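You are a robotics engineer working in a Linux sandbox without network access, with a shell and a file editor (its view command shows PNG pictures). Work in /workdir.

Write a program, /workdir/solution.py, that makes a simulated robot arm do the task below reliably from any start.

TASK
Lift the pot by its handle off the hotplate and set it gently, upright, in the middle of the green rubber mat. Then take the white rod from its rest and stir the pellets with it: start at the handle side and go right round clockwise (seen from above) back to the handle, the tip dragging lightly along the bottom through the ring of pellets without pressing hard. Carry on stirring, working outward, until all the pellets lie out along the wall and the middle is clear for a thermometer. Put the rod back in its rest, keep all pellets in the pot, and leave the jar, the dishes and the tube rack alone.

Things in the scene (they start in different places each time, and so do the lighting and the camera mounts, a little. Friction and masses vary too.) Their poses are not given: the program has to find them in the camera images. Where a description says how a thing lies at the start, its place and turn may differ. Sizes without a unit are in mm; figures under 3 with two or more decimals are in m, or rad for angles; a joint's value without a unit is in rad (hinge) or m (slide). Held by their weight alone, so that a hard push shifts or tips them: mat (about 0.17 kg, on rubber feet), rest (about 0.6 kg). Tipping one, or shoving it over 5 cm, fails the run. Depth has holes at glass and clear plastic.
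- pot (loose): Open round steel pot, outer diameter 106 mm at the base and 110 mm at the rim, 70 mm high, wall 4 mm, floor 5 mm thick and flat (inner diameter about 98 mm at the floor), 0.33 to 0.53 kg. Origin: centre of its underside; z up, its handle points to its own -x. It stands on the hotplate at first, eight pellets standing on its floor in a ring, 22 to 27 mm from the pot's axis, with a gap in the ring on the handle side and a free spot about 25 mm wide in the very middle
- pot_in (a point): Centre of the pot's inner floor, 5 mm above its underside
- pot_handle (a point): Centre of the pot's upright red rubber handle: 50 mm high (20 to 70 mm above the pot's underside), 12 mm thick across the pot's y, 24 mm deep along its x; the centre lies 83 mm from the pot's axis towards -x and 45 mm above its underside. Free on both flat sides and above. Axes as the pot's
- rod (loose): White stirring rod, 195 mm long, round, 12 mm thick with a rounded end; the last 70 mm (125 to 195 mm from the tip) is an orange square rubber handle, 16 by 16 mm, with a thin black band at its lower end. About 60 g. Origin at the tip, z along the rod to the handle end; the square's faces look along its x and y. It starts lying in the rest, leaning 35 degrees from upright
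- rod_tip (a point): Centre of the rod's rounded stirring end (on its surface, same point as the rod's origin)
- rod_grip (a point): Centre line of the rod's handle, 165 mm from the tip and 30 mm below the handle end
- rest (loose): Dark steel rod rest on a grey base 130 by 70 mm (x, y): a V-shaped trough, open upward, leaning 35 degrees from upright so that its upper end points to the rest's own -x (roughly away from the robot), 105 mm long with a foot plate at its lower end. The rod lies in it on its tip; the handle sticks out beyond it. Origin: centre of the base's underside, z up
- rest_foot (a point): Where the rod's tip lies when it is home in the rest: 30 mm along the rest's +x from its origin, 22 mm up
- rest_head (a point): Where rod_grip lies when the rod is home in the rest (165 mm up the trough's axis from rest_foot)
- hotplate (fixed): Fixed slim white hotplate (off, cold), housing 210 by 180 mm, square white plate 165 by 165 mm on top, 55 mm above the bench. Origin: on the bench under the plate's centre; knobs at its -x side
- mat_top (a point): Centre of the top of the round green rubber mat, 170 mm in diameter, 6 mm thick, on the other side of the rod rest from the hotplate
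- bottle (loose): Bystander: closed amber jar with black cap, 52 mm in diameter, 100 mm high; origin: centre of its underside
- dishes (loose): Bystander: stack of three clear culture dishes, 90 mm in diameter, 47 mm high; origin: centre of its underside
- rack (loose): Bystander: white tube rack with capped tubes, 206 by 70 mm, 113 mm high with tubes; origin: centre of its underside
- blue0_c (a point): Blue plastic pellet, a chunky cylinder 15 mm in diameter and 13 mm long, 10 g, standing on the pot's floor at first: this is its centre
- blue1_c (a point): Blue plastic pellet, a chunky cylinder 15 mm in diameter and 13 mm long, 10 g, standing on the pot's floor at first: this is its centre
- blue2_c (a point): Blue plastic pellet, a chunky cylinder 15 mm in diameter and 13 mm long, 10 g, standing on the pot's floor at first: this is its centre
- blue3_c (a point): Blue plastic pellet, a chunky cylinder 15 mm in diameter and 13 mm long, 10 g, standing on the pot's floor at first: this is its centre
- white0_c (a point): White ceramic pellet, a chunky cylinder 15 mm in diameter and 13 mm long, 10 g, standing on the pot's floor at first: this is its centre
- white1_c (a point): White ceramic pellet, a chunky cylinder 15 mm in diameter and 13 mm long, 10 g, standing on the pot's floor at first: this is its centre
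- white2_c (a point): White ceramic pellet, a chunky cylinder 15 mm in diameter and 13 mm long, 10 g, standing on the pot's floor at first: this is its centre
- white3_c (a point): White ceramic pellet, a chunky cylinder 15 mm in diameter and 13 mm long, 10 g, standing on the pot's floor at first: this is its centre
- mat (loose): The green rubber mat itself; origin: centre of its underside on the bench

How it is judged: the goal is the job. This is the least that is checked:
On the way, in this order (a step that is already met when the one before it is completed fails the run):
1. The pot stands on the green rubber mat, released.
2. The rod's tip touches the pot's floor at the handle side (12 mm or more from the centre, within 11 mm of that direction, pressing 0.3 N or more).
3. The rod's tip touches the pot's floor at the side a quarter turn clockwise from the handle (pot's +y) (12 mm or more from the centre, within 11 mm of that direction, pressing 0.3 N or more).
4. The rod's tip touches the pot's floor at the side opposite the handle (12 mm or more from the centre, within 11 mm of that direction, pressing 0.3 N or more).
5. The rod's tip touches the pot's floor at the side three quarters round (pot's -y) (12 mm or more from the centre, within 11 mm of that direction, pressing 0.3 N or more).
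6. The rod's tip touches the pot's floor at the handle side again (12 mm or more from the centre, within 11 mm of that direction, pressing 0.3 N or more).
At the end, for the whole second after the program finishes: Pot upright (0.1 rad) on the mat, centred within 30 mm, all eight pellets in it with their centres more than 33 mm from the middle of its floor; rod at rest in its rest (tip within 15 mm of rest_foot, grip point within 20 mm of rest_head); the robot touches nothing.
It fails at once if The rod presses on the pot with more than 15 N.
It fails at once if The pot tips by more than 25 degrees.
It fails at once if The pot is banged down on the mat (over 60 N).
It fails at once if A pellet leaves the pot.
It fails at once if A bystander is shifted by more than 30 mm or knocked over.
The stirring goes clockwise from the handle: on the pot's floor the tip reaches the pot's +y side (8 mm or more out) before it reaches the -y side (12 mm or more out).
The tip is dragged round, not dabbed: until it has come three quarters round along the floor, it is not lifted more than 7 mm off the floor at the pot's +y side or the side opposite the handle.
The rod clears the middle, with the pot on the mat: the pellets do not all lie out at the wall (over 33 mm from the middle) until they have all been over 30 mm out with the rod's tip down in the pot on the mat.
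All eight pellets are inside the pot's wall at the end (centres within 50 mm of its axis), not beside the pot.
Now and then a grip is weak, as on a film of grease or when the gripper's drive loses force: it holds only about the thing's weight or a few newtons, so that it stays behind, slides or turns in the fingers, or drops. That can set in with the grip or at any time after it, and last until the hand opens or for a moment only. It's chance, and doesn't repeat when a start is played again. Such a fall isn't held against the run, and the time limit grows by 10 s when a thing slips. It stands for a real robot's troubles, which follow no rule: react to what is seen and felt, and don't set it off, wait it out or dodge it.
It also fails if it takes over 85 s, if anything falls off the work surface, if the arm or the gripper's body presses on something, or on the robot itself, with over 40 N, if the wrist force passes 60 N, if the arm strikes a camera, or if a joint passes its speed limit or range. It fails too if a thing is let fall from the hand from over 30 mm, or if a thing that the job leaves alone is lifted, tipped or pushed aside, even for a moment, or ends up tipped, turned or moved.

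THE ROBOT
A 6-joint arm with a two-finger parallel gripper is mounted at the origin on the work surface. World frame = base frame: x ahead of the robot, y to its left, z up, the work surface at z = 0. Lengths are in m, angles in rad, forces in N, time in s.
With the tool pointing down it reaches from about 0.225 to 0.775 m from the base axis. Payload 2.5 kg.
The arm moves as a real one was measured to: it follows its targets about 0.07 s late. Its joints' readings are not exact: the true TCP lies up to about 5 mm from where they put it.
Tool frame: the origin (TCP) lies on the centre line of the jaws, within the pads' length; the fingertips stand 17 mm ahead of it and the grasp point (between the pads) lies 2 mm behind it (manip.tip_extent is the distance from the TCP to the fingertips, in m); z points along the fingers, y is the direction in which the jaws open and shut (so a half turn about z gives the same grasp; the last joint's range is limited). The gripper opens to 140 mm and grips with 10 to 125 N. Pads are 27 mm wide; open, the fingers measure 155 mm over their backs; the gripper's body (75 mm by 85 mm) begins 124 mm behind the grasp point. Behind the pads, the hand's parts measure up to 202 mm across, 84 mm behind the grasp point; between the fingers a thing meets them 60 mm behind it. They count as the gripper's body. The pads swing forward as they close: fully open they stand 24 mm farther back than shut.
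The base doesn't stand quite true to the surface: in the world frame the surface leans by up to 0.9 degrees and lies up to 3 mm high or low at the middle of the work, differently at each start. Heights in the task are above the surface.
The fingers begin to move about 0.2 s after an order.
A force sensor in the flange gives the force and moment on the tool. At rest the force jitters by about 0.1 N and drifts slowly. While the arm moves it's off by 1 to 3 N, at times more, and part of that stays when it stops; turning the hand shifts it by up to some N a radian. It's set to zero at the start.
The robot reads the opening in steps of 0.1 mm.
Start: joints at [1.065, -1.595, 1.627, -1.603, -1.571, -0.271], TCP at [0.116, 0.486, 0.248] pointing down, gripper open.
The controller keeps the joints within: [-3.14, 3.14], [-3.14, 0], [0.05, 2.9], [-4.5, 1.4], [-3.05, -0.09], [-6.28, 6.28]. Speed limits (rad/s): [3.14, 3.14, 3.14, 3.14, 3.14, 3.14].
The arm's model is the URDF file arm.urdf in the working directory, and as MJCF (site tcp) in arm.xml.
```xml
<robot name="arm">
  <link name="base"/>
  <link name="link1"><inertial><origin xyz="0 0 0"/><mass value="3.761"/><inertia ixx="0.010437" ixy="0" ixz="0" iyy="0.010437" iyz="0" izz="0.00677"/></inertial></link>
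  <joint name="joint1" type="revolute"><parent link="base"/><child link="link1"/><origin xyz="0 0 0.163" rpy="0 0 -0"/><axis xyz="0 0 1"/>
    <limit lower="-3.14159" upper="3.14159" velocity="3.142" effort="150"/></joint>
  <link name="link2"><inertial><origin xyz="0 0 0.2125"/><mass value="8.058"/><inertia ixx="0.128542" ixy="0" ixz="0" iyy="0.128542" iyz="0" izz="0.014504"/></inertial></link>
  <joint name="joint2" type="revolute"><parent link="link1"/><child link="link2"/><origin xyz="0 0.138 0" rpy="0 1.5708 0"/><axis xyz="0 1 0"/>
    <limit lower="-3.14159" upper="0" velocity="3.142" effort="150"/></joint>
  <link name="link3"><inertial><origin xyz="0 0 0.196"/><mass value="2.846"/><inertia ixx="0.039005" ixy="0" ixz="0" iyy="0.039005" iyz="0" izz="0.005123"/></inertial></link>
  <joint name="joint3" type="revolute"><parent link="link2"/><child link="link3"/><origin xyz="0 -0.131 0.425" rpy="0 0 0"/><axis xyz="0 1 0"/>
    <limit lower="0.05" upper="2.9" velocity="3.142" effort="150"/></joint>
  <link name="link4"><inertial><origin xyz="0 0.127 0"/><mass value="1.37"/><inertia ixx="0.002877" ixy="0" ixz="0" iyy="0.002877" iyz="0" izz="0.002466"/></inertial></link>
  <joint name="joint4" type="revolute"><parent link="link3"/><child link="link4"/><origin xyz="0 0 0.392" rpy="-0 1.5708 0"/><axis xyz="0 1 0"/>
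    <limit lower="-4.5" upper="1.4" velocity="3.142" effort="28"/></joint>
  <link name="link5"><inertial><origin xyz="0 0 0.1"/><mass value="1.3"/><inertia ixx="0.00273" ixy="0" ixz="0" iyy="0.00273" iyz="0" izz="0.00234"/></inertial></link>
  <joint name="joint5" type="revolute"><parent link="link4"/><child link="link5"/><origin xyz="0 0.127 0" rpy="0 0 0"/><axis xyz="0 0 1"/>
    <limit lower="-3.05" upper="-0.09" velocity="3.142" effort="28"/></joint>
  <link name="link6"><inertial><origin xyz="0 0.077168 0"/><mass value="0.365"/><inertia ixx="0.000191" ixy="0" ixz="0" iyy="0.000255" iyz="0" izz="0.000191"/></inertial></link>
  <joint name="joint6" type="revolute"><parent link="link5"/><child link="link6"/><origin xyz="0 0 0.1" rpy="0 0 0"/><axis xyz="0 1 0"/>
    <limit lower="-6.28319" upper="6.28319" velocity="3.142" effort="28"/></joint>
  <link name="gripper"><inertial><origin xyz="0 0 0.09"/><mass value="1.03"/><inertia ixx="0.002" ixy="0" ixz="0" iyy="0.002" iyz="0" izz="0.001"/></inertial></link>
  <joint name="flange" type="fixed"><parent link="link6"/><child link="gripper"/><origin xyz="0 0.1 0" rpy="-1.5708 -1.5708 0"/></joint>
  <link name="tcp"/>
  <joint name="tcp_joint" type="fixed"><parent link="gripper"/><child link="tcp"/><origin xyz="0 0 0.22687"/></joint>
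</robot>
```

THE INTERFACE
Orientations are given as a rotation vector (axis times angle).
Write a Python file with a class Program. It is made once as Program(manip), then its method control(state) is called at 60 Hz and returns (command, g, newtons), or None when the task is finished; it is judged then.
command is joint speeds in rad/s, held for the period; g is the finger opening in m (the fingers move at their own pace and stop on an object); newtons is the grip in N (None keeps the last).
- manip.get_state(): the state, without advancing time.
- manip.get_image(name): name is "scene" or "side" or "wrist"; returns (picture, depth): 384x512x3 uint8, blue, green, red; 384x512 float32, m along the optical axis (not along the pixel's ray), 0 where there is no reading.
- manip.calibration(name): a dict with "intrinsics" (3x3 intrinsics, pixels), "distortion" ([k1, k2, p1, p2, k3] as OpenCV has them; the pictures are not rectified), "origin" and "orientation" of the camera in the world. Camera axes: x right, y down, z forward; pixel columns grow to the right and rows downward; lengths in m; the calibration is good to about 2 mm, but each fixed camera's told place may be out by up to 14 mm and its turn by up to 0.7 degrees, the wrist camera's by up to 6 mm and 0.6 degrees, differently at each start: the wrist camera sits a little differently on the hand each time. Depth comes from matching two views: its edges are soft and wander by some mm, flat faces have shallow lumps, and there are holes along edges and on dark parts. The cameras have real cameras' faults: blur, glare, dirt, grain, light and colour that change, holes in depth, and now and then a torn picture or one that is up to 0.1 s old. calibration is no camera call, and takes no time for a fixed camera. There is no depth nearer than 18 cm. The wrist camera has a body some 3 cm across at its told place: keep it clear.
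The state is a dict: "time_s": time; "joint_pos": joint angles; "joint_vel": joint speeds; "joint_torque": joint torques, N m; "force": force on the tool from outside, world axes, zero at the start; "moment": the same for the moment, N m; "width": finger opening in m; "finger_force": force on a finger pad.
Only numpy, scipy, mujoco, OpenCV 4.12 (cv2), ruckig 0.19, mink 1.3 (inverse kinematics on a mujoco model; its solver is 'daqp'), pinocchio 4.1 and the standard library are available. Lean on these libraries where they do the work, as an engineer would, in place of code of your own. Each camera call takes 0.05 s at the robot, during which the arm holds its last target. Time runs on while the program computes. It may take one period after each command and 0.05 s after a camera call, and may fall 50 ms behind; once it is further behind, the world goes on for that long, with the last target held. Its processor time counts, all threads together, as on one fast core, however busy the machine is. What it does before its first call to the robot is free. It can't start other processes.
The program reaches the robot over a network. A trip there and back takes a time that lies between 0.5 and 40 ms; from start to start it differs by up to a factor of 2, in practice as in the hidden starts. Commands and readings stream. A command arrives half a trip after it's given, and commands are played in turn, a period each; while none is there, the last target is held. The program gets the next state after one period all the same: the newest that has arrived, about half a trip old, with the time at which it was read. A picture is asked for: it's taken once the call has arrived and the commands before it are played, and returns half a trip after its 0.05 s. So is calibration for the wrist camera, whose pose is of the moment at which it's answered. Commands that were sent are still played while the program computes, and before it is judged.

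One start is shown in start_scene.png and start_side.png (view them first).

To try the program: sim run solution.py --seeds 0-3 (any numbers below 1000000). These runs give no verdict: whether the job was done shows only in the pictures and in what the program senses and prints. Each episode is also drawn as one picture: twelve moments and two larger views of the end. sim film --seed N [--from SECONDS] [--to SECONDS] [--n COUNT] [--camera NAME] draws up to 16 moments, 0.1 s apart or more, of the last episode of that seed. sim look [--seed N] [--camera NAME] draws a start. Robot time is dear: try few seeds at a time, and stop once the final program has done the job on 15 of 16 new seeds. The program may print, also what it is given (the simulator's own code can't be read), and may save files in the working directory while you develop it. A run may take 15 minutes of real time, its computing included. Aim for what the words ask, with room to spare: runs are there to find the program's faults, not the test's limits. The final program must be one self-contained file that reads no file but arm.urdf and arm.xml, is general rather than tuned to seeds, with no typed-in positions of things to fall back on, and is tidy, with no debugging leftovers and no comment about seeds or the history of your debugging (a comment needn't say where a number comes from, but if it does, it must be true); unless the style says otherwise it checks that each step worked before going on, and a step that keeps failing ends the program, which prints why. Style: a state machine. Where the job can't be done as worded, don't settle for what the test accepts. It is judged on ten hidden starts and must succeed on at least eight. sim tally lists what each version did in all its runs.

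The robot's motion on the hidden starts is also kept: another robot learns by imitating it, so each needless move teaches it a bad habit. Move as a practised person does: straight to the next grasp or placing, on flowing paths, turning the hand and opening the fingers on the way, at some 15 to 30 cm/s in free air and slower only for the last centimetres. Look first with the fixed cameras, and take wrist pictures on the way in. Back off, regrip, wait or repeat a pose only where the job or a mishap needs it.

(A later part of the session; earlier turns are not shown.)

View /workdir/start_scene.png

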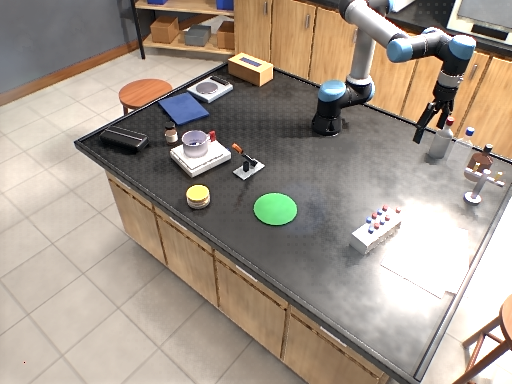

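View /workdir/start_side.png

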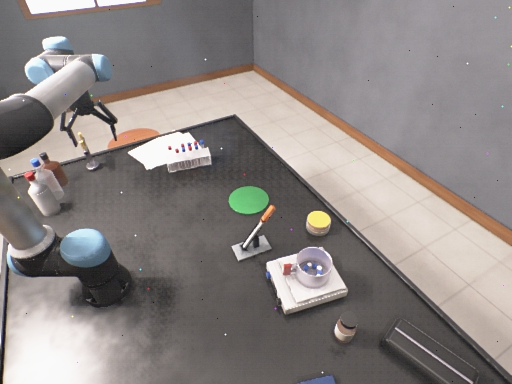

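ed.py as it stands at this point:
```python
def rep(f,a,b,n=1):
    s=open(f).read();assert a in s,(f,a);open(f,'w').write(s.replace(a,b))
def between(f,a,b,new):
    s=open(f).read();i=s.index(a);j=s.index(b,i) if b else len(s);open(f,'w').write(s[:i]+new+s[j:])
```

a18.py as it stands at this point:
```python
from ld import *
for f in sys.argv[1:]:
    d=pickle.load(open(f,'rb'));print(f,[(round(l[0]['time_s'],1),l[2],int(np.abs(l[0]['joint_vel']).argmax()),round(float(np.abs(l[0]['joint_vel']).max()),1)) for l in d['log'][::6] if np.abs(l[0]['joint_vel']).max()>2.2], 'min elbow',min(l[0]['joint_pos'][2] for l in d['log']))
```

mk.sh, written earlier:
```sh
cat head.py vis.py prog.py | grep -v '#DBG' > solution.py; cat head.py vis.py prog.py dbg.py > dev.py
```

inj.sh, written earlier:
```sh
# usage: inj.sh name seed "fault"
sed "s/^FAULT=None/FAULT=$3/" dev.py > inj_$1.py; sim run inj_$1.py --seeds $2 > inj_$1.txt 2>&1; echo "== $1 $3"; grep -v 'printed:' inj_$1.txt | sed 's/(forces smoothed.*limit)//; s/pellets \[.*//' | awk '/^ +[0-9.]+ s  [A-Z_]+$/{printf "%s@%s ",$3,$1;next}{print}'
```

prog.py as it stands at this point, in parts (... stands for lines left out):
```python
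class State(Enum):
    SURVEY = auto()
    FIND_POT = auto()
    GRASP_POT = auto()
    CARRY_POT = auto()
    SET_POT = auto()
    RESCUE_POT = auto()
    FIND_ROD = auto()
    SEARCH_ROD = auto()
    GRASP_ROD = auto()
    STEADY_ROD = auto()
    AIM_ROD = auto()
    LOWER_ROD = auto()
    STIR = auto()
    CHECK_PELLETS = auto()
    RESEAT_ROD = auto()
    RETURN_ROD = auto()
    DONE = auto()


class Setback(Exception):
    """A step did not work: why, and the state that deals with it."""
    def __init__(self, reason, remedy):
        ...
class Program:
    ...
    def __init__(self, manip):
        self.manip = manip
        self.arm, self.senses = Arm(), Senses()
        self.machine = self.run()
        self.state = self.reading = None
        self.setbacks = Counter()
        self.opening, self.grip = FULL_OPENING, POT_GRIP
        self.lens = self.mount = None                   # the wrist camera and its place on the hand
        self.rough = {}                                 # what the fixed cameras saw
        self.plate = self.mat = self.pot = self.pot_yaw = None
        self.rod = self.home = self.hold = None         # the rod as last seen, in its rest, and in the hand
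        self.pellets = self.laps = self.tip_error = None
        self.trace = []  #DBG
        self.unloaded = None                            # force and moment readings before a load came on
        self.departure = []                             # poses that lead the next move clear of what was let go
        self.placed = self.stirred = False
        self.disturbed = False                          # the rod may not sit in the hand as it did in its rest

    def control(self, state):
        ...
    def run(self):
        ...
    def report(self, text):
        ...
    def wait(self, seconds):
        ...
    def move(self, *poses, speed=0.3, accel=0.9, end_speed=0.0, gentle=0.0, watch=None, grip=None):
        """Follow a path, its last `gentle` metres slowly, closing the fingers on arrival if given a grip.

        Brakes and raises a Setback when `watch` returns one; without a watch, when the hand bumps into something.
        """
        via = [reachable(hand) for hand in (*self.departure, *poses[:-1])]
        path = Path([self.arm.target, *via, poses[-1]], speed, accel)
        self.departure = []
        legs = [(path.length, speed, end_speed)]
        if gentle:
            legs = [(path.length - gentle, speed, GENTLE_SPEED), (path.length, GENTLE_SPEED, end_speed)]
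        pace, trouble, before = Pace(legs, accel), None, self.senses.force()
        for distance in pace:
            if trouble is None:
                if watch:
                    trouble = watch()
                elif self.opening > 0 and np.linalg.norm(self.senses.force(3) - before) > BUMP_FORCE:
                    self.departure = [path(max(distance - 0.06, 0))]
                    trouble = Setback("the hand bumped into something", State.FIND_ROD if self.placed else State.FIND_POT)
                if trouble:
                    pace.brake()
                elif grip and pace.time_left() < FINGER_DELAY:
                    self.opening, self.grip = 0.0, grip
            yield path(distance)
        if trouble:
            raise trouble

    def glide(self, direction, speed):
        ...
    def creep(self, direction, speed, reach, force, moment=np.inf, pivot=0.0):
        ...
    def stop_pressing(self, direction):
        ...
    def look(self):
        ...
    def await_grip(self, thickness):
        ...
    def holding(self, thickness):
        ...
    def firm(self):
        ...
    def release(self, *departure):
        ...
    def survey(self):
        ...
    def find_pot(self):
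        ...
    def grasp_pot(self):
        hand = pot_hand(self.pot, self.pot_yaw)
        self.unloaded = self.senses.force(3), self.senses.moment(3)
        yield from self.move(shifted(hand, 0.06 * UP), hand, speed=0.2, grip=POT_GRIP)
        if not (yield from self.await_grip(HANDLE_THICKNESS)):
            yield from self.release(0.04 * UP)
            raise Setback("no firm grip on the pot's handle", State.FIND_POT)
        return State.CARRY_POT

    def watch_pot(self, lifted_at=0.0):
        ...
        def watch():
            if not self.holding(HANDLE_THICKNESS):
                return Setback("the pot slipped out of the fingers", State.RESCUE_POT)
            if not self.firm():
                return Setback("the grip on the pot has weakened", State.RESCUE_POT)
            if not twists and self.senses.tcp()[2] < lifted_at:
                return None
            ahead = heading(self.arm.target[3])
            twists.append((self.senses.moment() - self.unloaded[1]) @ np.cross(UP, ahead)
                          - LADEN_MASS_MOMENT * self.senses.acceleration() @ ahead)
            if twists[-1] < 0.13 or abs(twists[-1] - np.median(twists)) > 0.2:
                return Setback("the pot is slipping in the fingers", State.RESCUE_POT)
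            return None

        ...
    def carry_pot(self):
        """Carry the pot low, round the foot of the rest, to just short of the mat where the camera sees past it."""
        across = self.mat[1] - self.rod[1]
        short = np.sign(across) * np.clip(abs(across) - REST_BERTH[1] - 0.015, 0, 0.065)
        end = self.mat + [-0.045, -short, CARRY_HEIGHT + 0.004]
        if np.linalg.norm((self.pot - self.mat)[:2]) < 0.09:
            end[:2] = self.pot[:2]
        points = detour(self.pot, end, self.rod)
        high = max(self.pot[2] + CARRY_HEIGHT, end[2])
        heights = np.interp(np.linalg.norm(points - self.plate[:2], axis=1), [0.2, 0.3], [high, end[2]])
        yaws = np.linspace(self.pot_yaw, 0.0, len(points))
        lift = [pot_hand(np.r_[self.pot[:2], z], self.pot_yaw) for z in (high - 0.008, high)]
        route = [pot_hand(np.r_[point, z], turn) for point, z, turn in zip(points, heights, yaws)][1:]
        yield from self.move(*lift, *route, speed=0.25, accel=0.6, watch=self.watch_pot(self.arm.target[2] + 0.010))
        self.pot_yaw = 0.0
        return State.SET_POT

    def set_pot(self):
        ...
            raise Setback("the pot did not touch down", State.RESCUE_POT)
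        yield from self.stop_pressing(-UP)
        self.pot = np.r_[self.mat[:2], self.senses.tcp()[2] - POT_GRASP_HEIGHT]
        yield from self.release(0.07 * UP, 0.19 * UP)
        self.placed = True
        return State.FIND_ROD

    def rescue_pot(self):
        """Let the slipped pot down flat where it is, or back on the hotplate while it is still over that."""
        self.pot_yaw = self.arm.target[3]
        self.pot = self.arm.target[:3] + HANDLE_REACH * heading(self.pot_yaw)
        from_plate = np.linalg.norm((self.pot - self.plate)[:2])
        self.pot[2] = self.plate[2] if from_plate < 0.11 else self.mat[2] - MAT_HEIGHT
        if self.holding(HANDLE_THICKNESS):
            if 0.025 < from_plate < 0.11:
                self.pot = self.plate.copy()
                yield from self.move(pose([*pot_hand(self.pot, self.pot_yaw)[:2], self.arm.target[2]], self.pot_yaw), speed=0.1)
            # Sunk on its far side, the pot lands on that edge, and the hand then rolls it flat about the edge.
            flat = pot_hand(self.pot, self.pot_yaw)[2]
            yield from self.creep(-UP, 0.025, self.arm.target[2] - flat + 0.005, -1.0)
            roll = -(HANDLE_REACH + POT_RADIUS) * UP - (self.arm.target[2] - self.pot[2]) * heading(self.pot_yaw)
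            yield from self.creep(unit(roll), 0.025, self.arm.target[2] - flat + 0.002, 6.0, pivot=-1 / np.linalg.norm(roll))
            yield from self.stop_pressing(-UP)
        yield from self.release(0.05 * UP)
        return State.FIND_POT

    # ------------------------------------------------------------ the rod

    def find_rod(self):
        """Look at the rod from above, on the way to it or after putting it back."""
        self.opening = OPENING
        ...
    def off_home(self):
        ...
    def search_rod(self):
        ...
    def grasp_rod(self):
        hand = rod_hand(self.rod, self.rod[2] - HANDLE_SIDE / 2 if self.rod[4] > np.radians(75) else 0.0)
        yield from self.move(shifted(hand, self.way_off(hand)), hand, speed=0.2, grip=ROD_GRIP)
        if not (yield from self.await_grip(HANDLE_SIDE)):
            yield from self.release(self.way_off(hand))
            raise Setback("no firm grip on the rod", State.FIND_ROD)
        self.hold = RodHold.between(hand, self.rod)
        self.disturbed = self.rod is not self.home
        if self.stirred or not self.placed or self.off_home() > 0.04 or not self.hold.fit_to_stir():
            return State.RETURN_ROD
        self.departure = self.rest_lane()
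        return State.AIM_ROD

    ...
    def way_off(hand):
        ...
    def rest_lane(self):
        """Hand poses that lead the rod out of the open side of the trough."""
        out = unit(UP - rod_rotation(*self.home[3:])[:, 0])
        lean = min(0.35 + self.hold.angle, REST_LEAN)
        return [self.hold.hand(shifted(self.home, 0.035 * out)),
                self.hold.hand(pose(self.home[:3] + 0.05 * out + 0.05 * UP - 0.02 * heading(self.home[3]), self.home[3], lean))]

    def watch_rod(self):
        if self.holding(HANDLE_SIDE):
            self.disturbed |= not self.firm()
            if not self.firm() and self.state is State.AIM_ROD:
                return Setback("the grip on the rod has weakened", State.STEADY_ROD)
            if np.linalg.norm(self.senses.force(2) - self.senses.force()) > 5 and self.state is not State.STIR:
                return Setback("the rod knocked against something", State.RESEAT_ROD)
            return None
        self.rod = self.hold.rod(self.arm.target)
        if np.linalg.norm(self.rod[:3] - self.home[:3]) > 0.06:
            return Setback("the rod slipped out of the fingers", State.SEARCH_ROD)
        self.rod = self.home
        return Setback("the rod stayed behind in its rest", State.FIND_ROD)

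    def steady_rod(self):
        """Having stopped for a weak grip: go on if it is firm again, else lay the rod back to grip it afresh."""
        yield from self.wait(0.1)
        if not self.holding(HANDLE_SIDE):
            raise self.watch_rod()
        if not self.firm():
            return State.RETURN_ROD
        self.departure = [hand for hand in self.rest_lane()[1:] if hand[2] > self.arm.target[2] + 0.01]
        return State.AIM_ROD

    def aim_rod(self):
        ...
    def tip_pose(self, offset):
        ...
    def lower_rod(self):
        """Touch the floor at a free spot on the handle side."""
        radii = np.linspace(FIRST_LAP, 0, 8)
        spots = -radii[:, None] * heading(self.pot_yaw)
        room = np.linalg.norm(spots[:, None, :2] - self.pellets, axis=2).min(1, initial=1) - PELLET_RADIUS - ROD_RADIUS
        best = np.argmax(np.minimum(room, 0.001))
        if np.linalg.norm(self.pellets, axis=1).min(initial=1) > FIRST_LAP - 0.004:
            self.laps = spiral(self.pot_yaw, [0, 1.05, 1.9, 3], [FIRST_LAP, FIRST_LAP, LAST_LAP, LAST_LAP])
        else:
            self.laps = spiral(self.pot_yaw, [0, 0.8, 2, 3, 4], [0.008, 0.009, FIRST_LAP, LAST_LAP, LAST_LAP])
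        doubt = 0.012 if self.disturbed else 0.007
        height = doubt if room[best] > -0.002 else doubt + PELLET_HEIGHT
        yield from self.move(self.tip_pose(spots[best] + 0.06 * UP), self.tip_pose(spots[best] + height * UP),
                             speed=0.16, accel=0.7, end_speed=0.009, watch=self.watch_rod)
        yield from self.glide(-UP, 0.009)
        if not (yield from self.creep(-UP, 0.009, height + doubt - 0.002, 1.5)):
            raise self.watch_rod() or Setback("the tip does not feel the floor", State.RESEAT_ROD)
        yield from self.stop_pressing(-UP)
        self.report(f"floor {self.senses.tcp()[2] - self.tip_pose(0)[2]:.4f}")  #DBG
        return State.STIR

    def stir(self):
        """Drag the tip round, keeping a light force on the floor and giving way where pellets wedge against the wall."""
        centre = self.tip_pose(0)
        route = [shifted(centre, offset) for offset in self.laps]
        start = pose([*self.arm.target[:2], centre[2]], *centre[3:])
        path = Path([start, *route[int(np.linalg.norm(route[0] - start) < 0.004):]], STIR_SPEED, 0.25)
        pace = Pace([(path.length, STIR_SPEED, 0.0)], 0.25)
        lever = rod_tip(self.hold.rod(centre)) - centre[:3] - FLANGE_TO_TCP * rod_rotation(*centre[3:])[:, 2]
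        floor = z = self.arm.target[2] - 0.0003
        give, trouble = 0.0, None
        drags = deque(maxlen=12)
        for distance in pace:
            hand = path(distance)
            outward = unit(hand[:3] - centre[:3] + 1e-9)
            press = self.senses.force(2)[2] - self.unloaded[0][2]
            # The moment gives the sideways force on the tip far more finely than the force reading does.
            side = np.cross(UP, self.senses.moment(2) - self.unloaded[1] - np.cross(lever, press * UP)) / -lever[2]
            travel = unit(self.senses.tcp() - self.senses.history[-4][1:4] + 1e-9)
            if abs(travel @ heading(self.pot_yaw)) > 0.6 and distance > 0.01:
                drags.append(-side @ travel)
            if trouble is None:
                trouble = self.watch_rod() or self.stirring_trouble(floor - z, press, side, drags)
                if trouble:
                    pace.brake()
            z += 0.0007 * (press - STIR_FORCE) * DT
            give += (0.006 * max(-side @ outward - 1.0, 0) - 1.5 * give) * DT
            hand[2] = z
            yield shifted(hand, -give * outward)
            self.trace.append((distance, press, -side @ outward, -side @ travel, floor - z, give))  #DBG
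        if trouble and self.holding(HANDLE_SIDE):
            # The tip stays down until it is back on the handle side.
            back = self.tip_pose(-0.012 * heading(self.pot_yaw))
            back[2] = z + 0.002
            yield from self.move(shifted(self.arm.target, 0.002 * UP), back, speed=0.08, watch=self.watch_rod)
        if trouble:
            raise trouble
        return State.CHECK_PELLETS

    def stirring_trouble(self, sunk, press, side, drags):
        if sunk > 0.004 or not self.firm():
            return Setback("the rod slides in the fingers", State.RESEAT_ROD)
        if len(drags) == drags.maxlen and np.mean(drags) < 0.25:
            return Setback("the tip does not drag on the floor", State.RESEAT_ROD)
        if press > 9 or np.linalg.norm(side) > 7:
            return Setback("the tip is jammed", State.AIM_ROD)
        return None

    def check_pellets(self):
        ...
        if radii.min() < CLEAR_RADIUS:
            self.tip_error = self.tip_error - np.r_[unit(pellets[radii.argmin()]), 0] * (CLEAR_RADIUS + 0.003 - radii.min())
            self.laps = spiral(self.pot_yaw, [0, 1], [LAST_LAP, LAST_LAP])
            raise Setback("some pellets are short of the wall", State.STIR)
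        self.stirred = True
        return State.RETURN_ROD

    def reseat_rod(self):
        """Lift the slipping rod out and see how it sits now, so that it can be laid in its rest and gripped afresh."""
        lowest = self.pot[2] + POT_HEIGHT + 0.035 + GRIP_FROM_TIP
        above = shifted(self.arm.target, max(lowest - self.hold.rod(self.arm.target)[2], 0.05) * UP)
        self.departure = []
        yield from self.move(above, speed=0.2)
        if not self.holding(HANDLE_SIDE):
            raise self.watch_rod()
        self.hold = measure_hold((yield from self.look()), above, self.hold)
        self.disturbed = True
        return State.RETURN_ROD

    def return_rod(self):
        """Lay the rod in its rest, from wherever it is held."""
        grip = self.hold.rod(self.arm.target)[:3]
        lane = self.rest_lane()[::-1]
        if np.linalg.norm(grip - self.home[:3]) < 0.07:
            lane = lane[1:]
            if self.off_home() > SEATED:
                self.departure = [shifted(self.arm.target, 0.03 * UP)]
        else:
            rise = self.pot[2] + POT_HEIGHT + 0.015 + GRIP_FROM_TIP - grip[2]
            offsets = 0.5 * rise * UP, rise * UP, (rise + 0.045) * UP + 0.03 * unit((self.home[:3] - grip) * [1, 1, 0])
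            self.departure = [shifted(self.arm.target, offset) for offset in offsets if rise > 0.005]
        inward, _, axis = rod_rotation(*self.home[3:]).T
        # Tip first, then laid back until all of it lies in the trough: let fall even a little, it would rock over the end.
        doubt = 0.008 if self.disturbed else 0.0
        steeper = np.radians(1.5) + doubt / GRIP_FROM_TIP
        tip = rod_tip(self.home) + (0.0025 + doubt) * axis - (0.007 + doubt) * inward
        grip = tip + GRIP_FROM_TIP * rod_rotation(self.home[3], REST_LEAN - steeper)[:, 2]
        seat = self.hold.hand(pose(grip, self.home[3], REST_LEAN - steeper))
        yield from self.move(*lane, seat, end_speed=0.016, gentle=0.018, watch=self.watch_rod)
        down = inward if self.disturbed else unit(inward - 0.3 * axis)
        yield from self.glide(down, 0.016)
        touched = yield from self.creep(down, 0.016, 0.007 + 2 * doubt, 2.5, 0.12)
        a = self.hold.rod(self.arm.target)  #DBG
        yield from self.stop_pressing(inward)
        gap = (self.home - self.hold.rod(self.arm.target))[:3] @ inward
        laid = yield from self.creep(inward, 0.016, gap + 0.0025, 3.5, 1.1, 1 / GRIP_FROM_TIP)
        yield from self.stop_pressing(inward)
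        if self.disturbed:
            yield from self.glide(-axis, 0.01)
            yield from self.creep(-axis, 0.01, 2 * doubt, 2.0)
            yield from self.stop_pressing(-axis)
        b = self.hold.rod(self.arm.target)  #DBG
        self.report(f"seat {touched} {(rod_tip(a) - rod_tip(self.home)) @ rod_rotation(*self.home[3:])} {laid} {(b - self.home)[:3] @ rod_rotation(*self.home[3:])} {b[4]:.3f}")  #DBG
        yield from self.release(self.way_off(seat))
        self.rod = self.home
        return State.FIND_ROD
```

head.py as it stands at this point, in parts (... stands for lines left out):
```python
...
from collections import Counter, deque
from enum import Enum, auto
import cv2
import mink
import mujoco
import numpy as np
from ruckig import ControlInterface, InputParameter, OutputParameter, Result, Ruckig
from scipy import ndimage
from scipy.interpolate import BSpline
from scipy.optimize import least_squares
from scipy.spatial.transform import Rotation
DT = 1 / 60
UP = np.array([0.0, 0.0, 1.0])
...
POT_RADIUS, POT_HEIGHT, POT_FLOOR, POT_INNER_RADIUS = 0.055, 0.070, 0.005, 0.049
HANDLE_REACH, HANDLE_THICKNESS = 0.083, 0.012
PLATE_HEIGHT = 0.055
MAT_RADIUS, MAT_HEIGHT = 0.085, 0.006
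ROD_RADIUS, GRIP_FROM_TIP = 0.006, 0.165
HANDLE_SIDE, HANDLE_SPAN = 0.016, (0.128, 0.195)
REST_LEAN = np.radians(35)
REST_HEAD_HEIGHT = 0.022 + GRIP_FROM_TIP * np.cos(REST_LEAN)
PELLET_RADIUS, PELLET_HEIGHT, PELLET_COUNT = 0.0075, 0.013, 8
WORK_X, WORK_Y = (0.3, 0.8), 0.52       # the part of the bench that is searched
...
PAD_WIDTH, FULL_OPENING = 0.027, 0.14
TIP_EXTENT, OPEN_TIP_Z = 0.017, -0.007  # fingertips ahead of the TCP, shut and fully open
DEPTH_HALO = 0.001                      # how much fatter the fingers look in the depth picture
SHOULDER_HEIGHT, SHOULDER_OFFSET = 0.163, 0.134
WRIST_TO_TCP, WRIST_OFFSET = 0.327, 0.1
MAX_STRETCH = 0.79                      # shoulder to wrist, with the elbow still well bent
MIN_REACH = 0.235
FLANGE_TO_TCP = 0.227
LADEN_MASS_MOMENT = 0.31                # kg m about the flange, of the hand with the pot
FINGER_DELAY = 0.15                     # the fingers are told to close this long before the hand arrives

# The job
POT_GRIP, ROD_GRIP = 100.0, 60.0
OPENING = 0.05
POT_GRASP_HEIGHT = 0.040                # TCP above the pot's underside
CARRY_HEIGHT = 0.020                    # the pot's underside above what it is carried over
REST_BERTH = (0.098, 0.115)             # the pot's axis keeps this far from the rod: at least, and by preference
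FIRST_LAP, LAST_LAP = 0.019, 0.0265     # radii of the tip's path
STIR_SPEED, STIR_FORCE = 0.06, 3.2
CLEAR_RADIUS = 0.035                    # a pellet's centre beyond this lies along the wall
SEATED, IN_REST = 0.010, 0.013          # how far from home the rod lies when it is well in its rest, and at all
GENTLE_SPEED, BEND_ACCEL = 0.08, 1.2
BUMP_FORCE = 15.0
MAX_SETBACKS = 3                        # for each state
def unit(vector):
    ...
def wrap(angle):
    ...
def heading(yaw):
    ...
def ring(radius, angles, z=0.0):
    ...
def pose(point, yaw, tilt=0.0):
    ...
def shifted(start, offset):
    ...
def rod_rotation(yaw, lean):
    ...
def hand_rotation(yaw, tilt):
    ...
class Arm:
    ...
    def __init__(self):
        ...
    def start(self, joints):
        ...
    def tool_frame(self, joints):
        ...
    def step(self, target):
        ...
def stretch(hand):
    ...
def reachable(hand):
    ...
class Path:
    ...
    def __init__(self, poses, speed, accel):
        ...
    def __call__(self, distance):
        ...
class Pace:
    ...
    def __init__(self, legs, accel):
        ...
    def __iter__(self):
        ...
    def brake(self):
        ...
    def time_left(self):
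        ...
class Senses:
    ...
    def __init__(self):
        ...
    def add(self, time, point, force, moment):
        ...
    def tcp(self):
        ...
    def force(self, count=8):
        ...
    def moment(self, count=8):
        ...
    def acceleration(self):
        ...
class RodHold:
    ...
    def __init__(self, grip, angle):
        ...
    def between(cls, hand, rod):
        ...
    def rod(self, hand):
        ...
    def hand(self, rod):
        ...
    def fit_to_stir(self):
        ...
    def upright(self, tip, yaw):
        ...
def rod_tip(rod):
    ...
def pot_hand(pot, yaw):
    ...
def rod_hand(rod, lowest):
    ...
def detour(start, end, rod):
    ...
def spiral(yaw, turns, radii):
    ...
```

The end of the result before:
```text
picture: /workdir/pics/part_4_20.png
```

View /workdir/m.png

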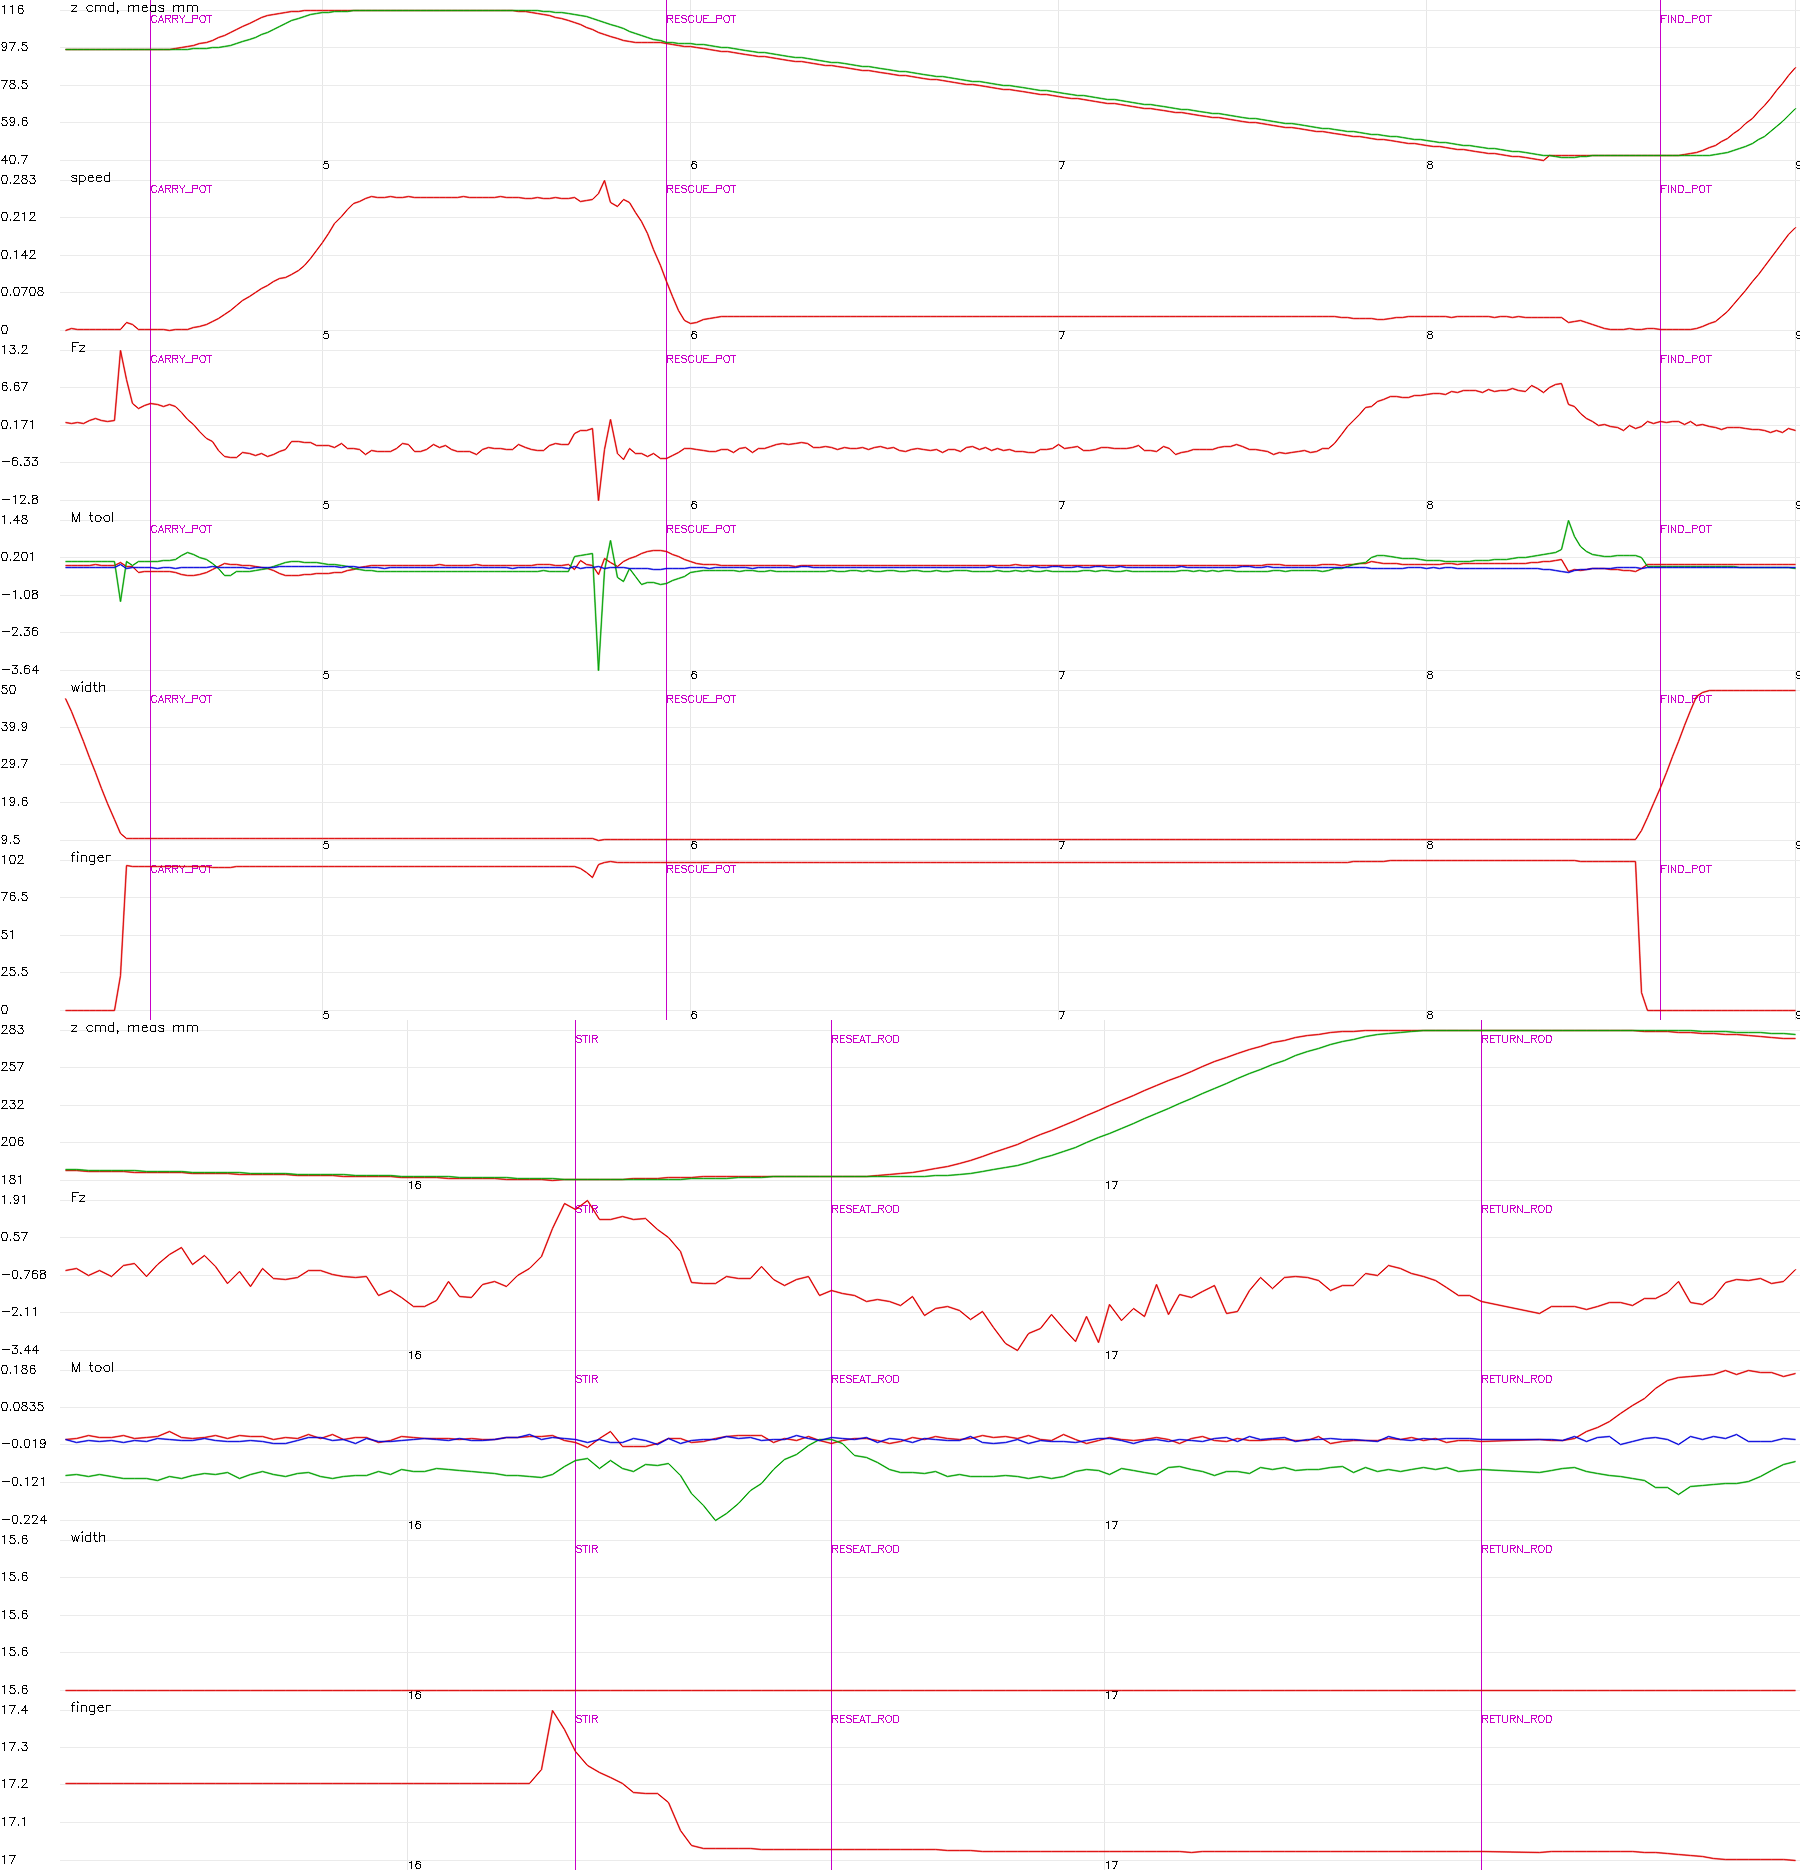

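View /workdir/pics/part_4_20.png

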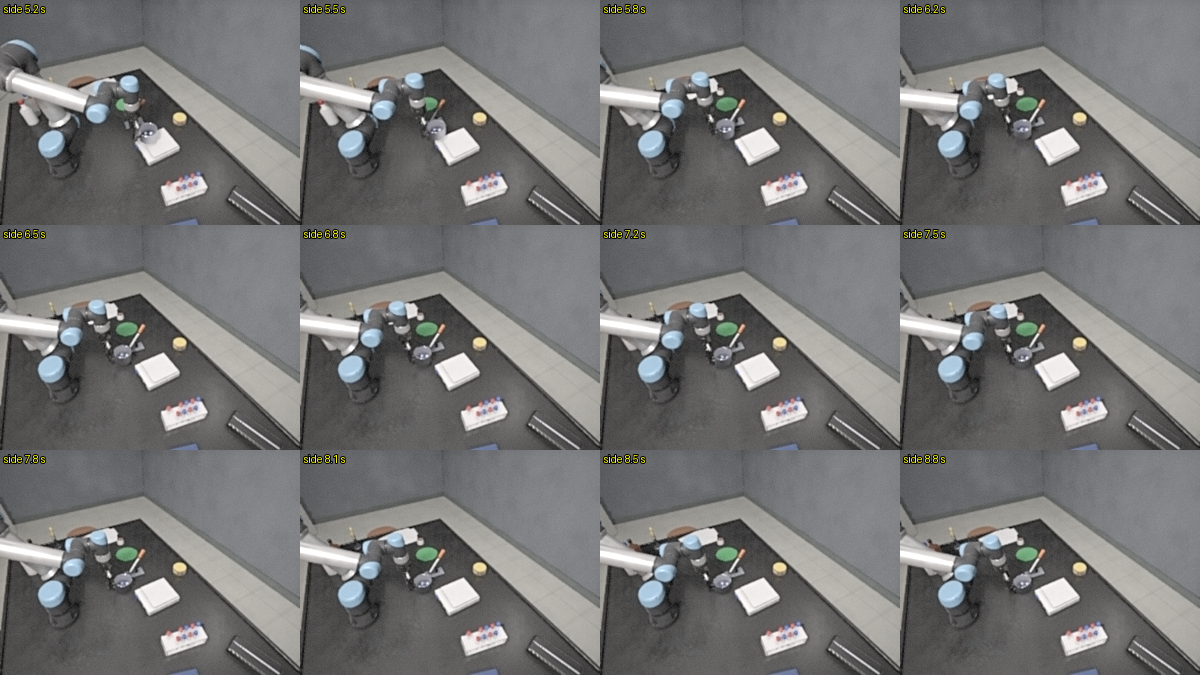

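```bash
cd /workdir; python - <<'E'
from ed import *
between('prog.py','    def rescue_pot','            # Sunk on its far side','''    def rescue_pot(self):
        """Let the slipped pot down flat: back on the hotplate if that is still under it, else on the bench clear of it."""
        yield from self.wait(0.1)
        self.pot_yaw = self.arm.target[3]
        here = self.arm.target[:3] + HANDLE_REACH * heading(self.pot_yaw)
        held = self.holding(HANDLE_THICKNESS)
        hanging = self.senses.force(4)[2] - self.pot_free[0][2] < -3.2
        spot, level = here[:2], self.mat[2] - MAT_HEIGHT
        if np.linalg.norm((here - self.plate)[:2]) < (0.07 if hanging else 0.12):
            spot, level = self.plate[:2] if held else spot, self.plate[2]
        elif held:
            ahead = detour(here, self.mat, self.rod)
            spot = ahead[np.argmax(np.linalg.norm(ahead - self.plate[:2], axis=1) > PLATE_BERTH)]
        self.pot = np.r_[spot, level]
        if held:
            if np.linalg.norm(spot - here[:2]) > 0.02:
                yield from self.move(pose([*pot_hand(self.pot, self.pot_yaw)[:2], self.arm.target[2]], self.pot_yaw), speed=0.12)
            self.unloaded = self.pot_free
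''')
rep('prog.py','self.unloaded = self.senses.force(3), self.senses.moment(3)','self.pot_free = self.senses.force(3), self.senses.moment(3)')
rep('prog.py','(self.senses.moment() - self.unloaded[1])','(self.senses.moment() - self.pot_free[1])')
rep('prog.py','''        self.unloaded = None                            # force and moment readings before a load came on
''','''        self.unloaded = self.pot_free = None            # force and moment before the last touch, and without the pot
''')
rep('prog.py','[0.2, 0.3], [high','[PLATE_BERTH, PLATE_BERTH + 0.09], [high')
rep('head.py','REST_BERTH =',"PLATE_BERTH = 0.21                      # this far from where it stood, the pot is clear of the hotplate\nREST_BERTH =")
rep('prog.py','''self.state is State.AIM_ROD:''','''self.state in (State.AIM_ROD, State.LOWER_ROD):''')
rep('prog.py','''        if not self.firm():
            return State.RETURN_ROD
''','''        if not self.firm():
            return State.RETURN_ROD if self.near_rest() else State.RESEAT_ROD
''')
rep('prog.py','''if hand[2] > self.arm.target[2] + 0.01]''','''if self.near_rest() and hand[2] > self.arm.target[2]]''')
rep('prog.py','''    def watch_rod(self):''','''    def near_rest(self):
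        return np.linalg.norm((self.hold.rod(self.arm.target) - self.home)[:3]) < 0.08

    def watch_rod(self):''')
between('prog.py','''        self.rod = self.hold.rod(self.arm.target)
        if np.linalg''','            return Setback("the rod slipped out','''        if not self.near_rest():
            self.rod = self.hold.rod(self.arm.target)
''')
rep('prog.py','if np.linalg.norm(grip - self.home[:3]) < 0.07:','if self.near_rest():')
rep('prog.py','''Setback("the tip does not feel the floor", State.RESEAT_ROD)''','''Setback("the tip does not feel the floor", State.REGRIP_ROD)''')
rep('prog.py','''        doubt = 0.012 if''','''        self.way_out = spots[best]
        doubt = 0.012 if''')
rep('prog.py','self.pellets = self.laps = self.tip_error','self.pellets = self.laps = self.tip_error = self.way_out')
between('prog.py','        if trouble and self.holding(HANDLE_SIDE):','        if trouble:\n            raise trouble\n        return State.CHECK','')
rep('prog.py','''                if trouble:
                    pace.brake()
            z +=''','''                if trouble:
                    pace.brake()
                    # A tip that has lagged behind the hand must not end up beyond the middle.
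                    self.way_out = -FIRST_LAP * heading(self.pot_yaw) * (travel @ heading(self.pot_yaw) < 0)
            z +=''')
rep('prog.py','''fingers", State.RESEAT_ROD)
        if len(drags)''','''fingers", State.REGRIP_ROD)
        if len(drags)''')
rep('prog.py','drag on the floor", State.RESEAT_ROD','drag on the floor", State.REGRIP_ROD')
rep('prog.py','"the tip is jammed", State.AIM_ROD','"the tip is jammed", State.WITHDRAW_ROD')
rep('prog.py','    RESEAT_ROD = auto()','    REGRIP_ROD = auto()\n    WITHDRAW_ROD = auto()\n    RESEAT_ROD = auto()')
rep('prog.py','''    def reseat_rod(self):''','''    def regrip_rod(self):
        """With the tip on the floor, open and shut the fingers too briefly for the rod to topple."""
        self.regrips += 1
        self.disturbed = True
        if self.regrips == 1:
            self.opening = HANDLE_SIDE + 0.012
            yield from self.wait(0.06)
            self.opening = 0.0
            yield from self.wait(0.4)
        return State.WITHDRAW_ROD

    def withdraw_rod(self):
        """Take the tip back towards the handle side, just off the floor, before it is lifted."""
        back = self.tip_pose(self.way_out)
        back[2] = self.arm.target[2] + 0.002
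        yield from self.move(shifted(self.arm.target, 0.002 * UP), back, speed=0.08, watch=self.watch_rod)
        self.departure = [shifted(back, 0.05 * UP)]
        return State.AIM_ROD if self.firm() and self.regrips < 2 else State.RESEAT_ROD

    def reseat_rod(self):''')
rep('prog.py','''        self.disturbed = self.rod is not self.home''','''        self.disturbed, self.regrips = self.rod is not self.home, 0''')
rep('prog.py','''        self.disturbed = False  ''','''        self.regrips = 0                                # slips in the pot since the rod was picked up
        self.disturbed = False  ''')
E
sh mk.sh; mv data/r_* old/
sh inj.sh a 21 "('STIR',0.5,99,0.0159)" > o1 & sh inj.sh b 23 "('CARRY_POT',0.85,0.05,0.013)" > o2 & sh inj.sh c 24 "('LOWER_ROD',0.5,0.15,0.03)" > o3 & sh inj.sh d 25 "('AIM_ROD',0.1,0.2,0.02)" > o4; wait; cat o1 o2 o3 o4; python a18.py data/r_*
```

```text
== a ('STIR',0.5,99,0.0159)
seed 21: ran (33.11 s, 0.33 s of it while the program computed)
  peaks : {'wrist_N': 6.06, 'joint_speed': 0.37}
SURVEY@0.0 FIND_POT@0.2 GRASP_POT@2.5 CARRY_POT@3.7 SET_POT@6.6 FIND_ROD@8.8      10.5 s  rod [ 0.5415 -0.0787  0.1592  0.2002  0.6113] tip off [0. 0. 0.]
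GRASP_ROD@10.5 AIM_ROD@12.1      12.5 s  setback: the grip on the rod has weakened
STEADY_ROD@12.5 AIM_ROD@12.6      14.1 s  setback: the rod has slipped in the fingers
RETURN_ROD@14.1      19.0 s  seat True [-0.0006  0.      0.0105] True [-0.0053  0.     -0.0041] 0.606
FIND_ROD@19.3      20.3 s  rod [ 0.545  -0.0786  0.1589  0.2034  0.6114] tip off [ 0.0035 -0.0001 -0.0003]
GRASP_ROD@20.3 AIM_ROD@21.9      23.6 s  setback: the rod has slipped in the fingers
RETURN_ROD@23.6      28.5 s  seat True [-0.0011  0.      0.0105] True [-0.0011  0.     -0.0034] 0.630
FIND_ROD@28.7      29.8 s  rod [ 0.5443 -0.0796  0.1589  0.1935  0.6114] tip off [ 0.0027 -0.0002 -0.0003]
GRASP_ROD@29.8 AIM_ROD@31.4      31.8 s  giving up, AIM_ROD keeps failing: the grip on the rod has weakened
    saved data/r_163750765.pkl
seed 21 drawn, picture: /workdir/pics/film_48_21.png
1 run
== b ('CARRY_POT',0.85,0.05,0.013)
seed 23: ran (35.38 s, 0.38 s of it while the program computed)
  peaks : {'wrist_N': 30.84, 'joint_speed': 0.43}
SURVEY@0.0 FIND_POT@0.3 GRASP_POT@2.4 CARRY_POT@3.6       5.0 s  setback: the grip on the pot has weakened
RESCUE_POT@5.0 FIND_POT@8.8 GRASP_POT@9.7 CARRY_POT@10.9 SET_POT@13.0 FIND_ROD@15.1      16.8 s  rod [ 0.5338  0.0425  0.1594 -0.1665  0.6108] tip off [0. 0. 0.]
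GRASP_ROD@16.8 AIM_ROD@18.4      20.1 s  hold [0. 0. 0.] tip [-0.      0.0012  0.    ] pot-mat [0.0004 0.0003 0.0003] 
LOWER_ROD@20.1      21.9 s  floor -0.0006
STIR@21.9 CHECK_PELLETS@29.4      29.4 s  pellets seen [37 37 38 40 40 40 40 42] mm from the middle
RETURN_ROD@29.4      32.5 s  seat True [ 0.0019 -0.     -0.0002] True [-0.0004 -0.     -0.0002] 0.614
FIND_ROD@32.8      33.9 s  rod [ 0.5355  0.0425  0.1594 -0.1601  0.6114] tip off [ 0.0015 -0.0006  0.0001]
     33.9 s  finished: the pot is on the mat, its middle is clear and the rod is in its rest
    saved data/r_163656328.pkl
seed 23 drawn, picture: /workdir/pics/film_45_23.png
1 run
== c ('LOWER_ROD',0.5,0.15,0.03)
seed 24: ran (13.31 s, 0.42 s of it while the program computed)
  peaks : {'wrist_N': 5.96, 'joint_speed': 0.36}
SURVEY@0.0 FIND_POT@0.3 GRASP_POT@3.3 CARRY_POT@4.6 SET_POT@7.2 FIND_ROD@9.3      11.1 s  setback: the rod is not seen where it should be
FIND_ROD@11.1      11.3 s  setback: the rod is not seen where it should be
FIND_ROD@11.3      11.6 s  setback: the rod is not seen where it should be
FIND_ROD@11.6      11.8 s  giving up, FIND_ROD keeps failing: the rod is not seen where it should be
    saved data/r_163386523.pkl
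seed 24 drawn, picture: /workdir/pics/film_46_24.png
1 run
== d ('AIM_ROD',0.1,0.2,0.02)
seed 25: ran (35.38 s, 0.44 s of it while the program computed)
  peaks : {'wrist_N': 6.16, 'joint_speed': 0.33}
SURVEY@0.0 FIND_POT@0.3 GRASP_POT@2.6 CARRY_POT@3.9 SET_POT@6.6 FIND_ROD@8.6      10.5 s  rod [ 0.546  -0.0753  0.1617 -0.0693  0.6104] tip off [0. 0. 0.]
GRASP_ROD@10.5 AIM_ROD@12.1      12.5 s  setback: the grip on the rod has weakened
STEADY_ROD@12.5 RETURN_ROD@12.6      12.8 s  setback: the rod stayed behind in its rest
FIND_ROD@12.8      13.8 s  rod [ 0.5414 -0.0754  0.1404 -0.0822  0.7937] tip off [-0.0275  0.0029 -0.0018]
     13.8 s  setback: the rod does not lie properly in its rest
GRASP_ROD@13.8 AIM_ROD@15.6      17.5 s  hold [ 0.     0.    -0.004] tip [0.0004 0.0001 0.    ] pot-mat [0.0017 0.0031 0.0016] 
LOWER_ROD@17.5      19.9 s  floor -0.0009
STIR@19.9 CHECK_PELLETS@27.3      27.4 s  pellets seen [37 38 38 39 39 40 41 43] mm from the middle
RETURN_ROD@27.4      32.5 s  seat True [ 0.0023 -0.      0.0105] False [ 0.0009 -0.      0.002 ] 0.619
FIND_ROD@32.8      33.8 s  rod [ 0.548  -0.0753  0.1616 -0.0632  0.6115] tip off [ 0.0018 -0.0005  0.    ]
     33.8 s  finished: the pot is on the mat, its middle is clear and the rod is in its rest
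    saved data/r_163671714.pkl
seed 25 drawn, picture: /workdir/pics/film_47_25.png
1 run
data/r_163386523.pkl [] min elbow 1.5438720000000001
data/r_163656328.pkl [] min elbow 1.132044
data/r_163671714.pkl [] min elbow 0.94332
data/r_163750765.pkl [] min elbow 1.056012
```

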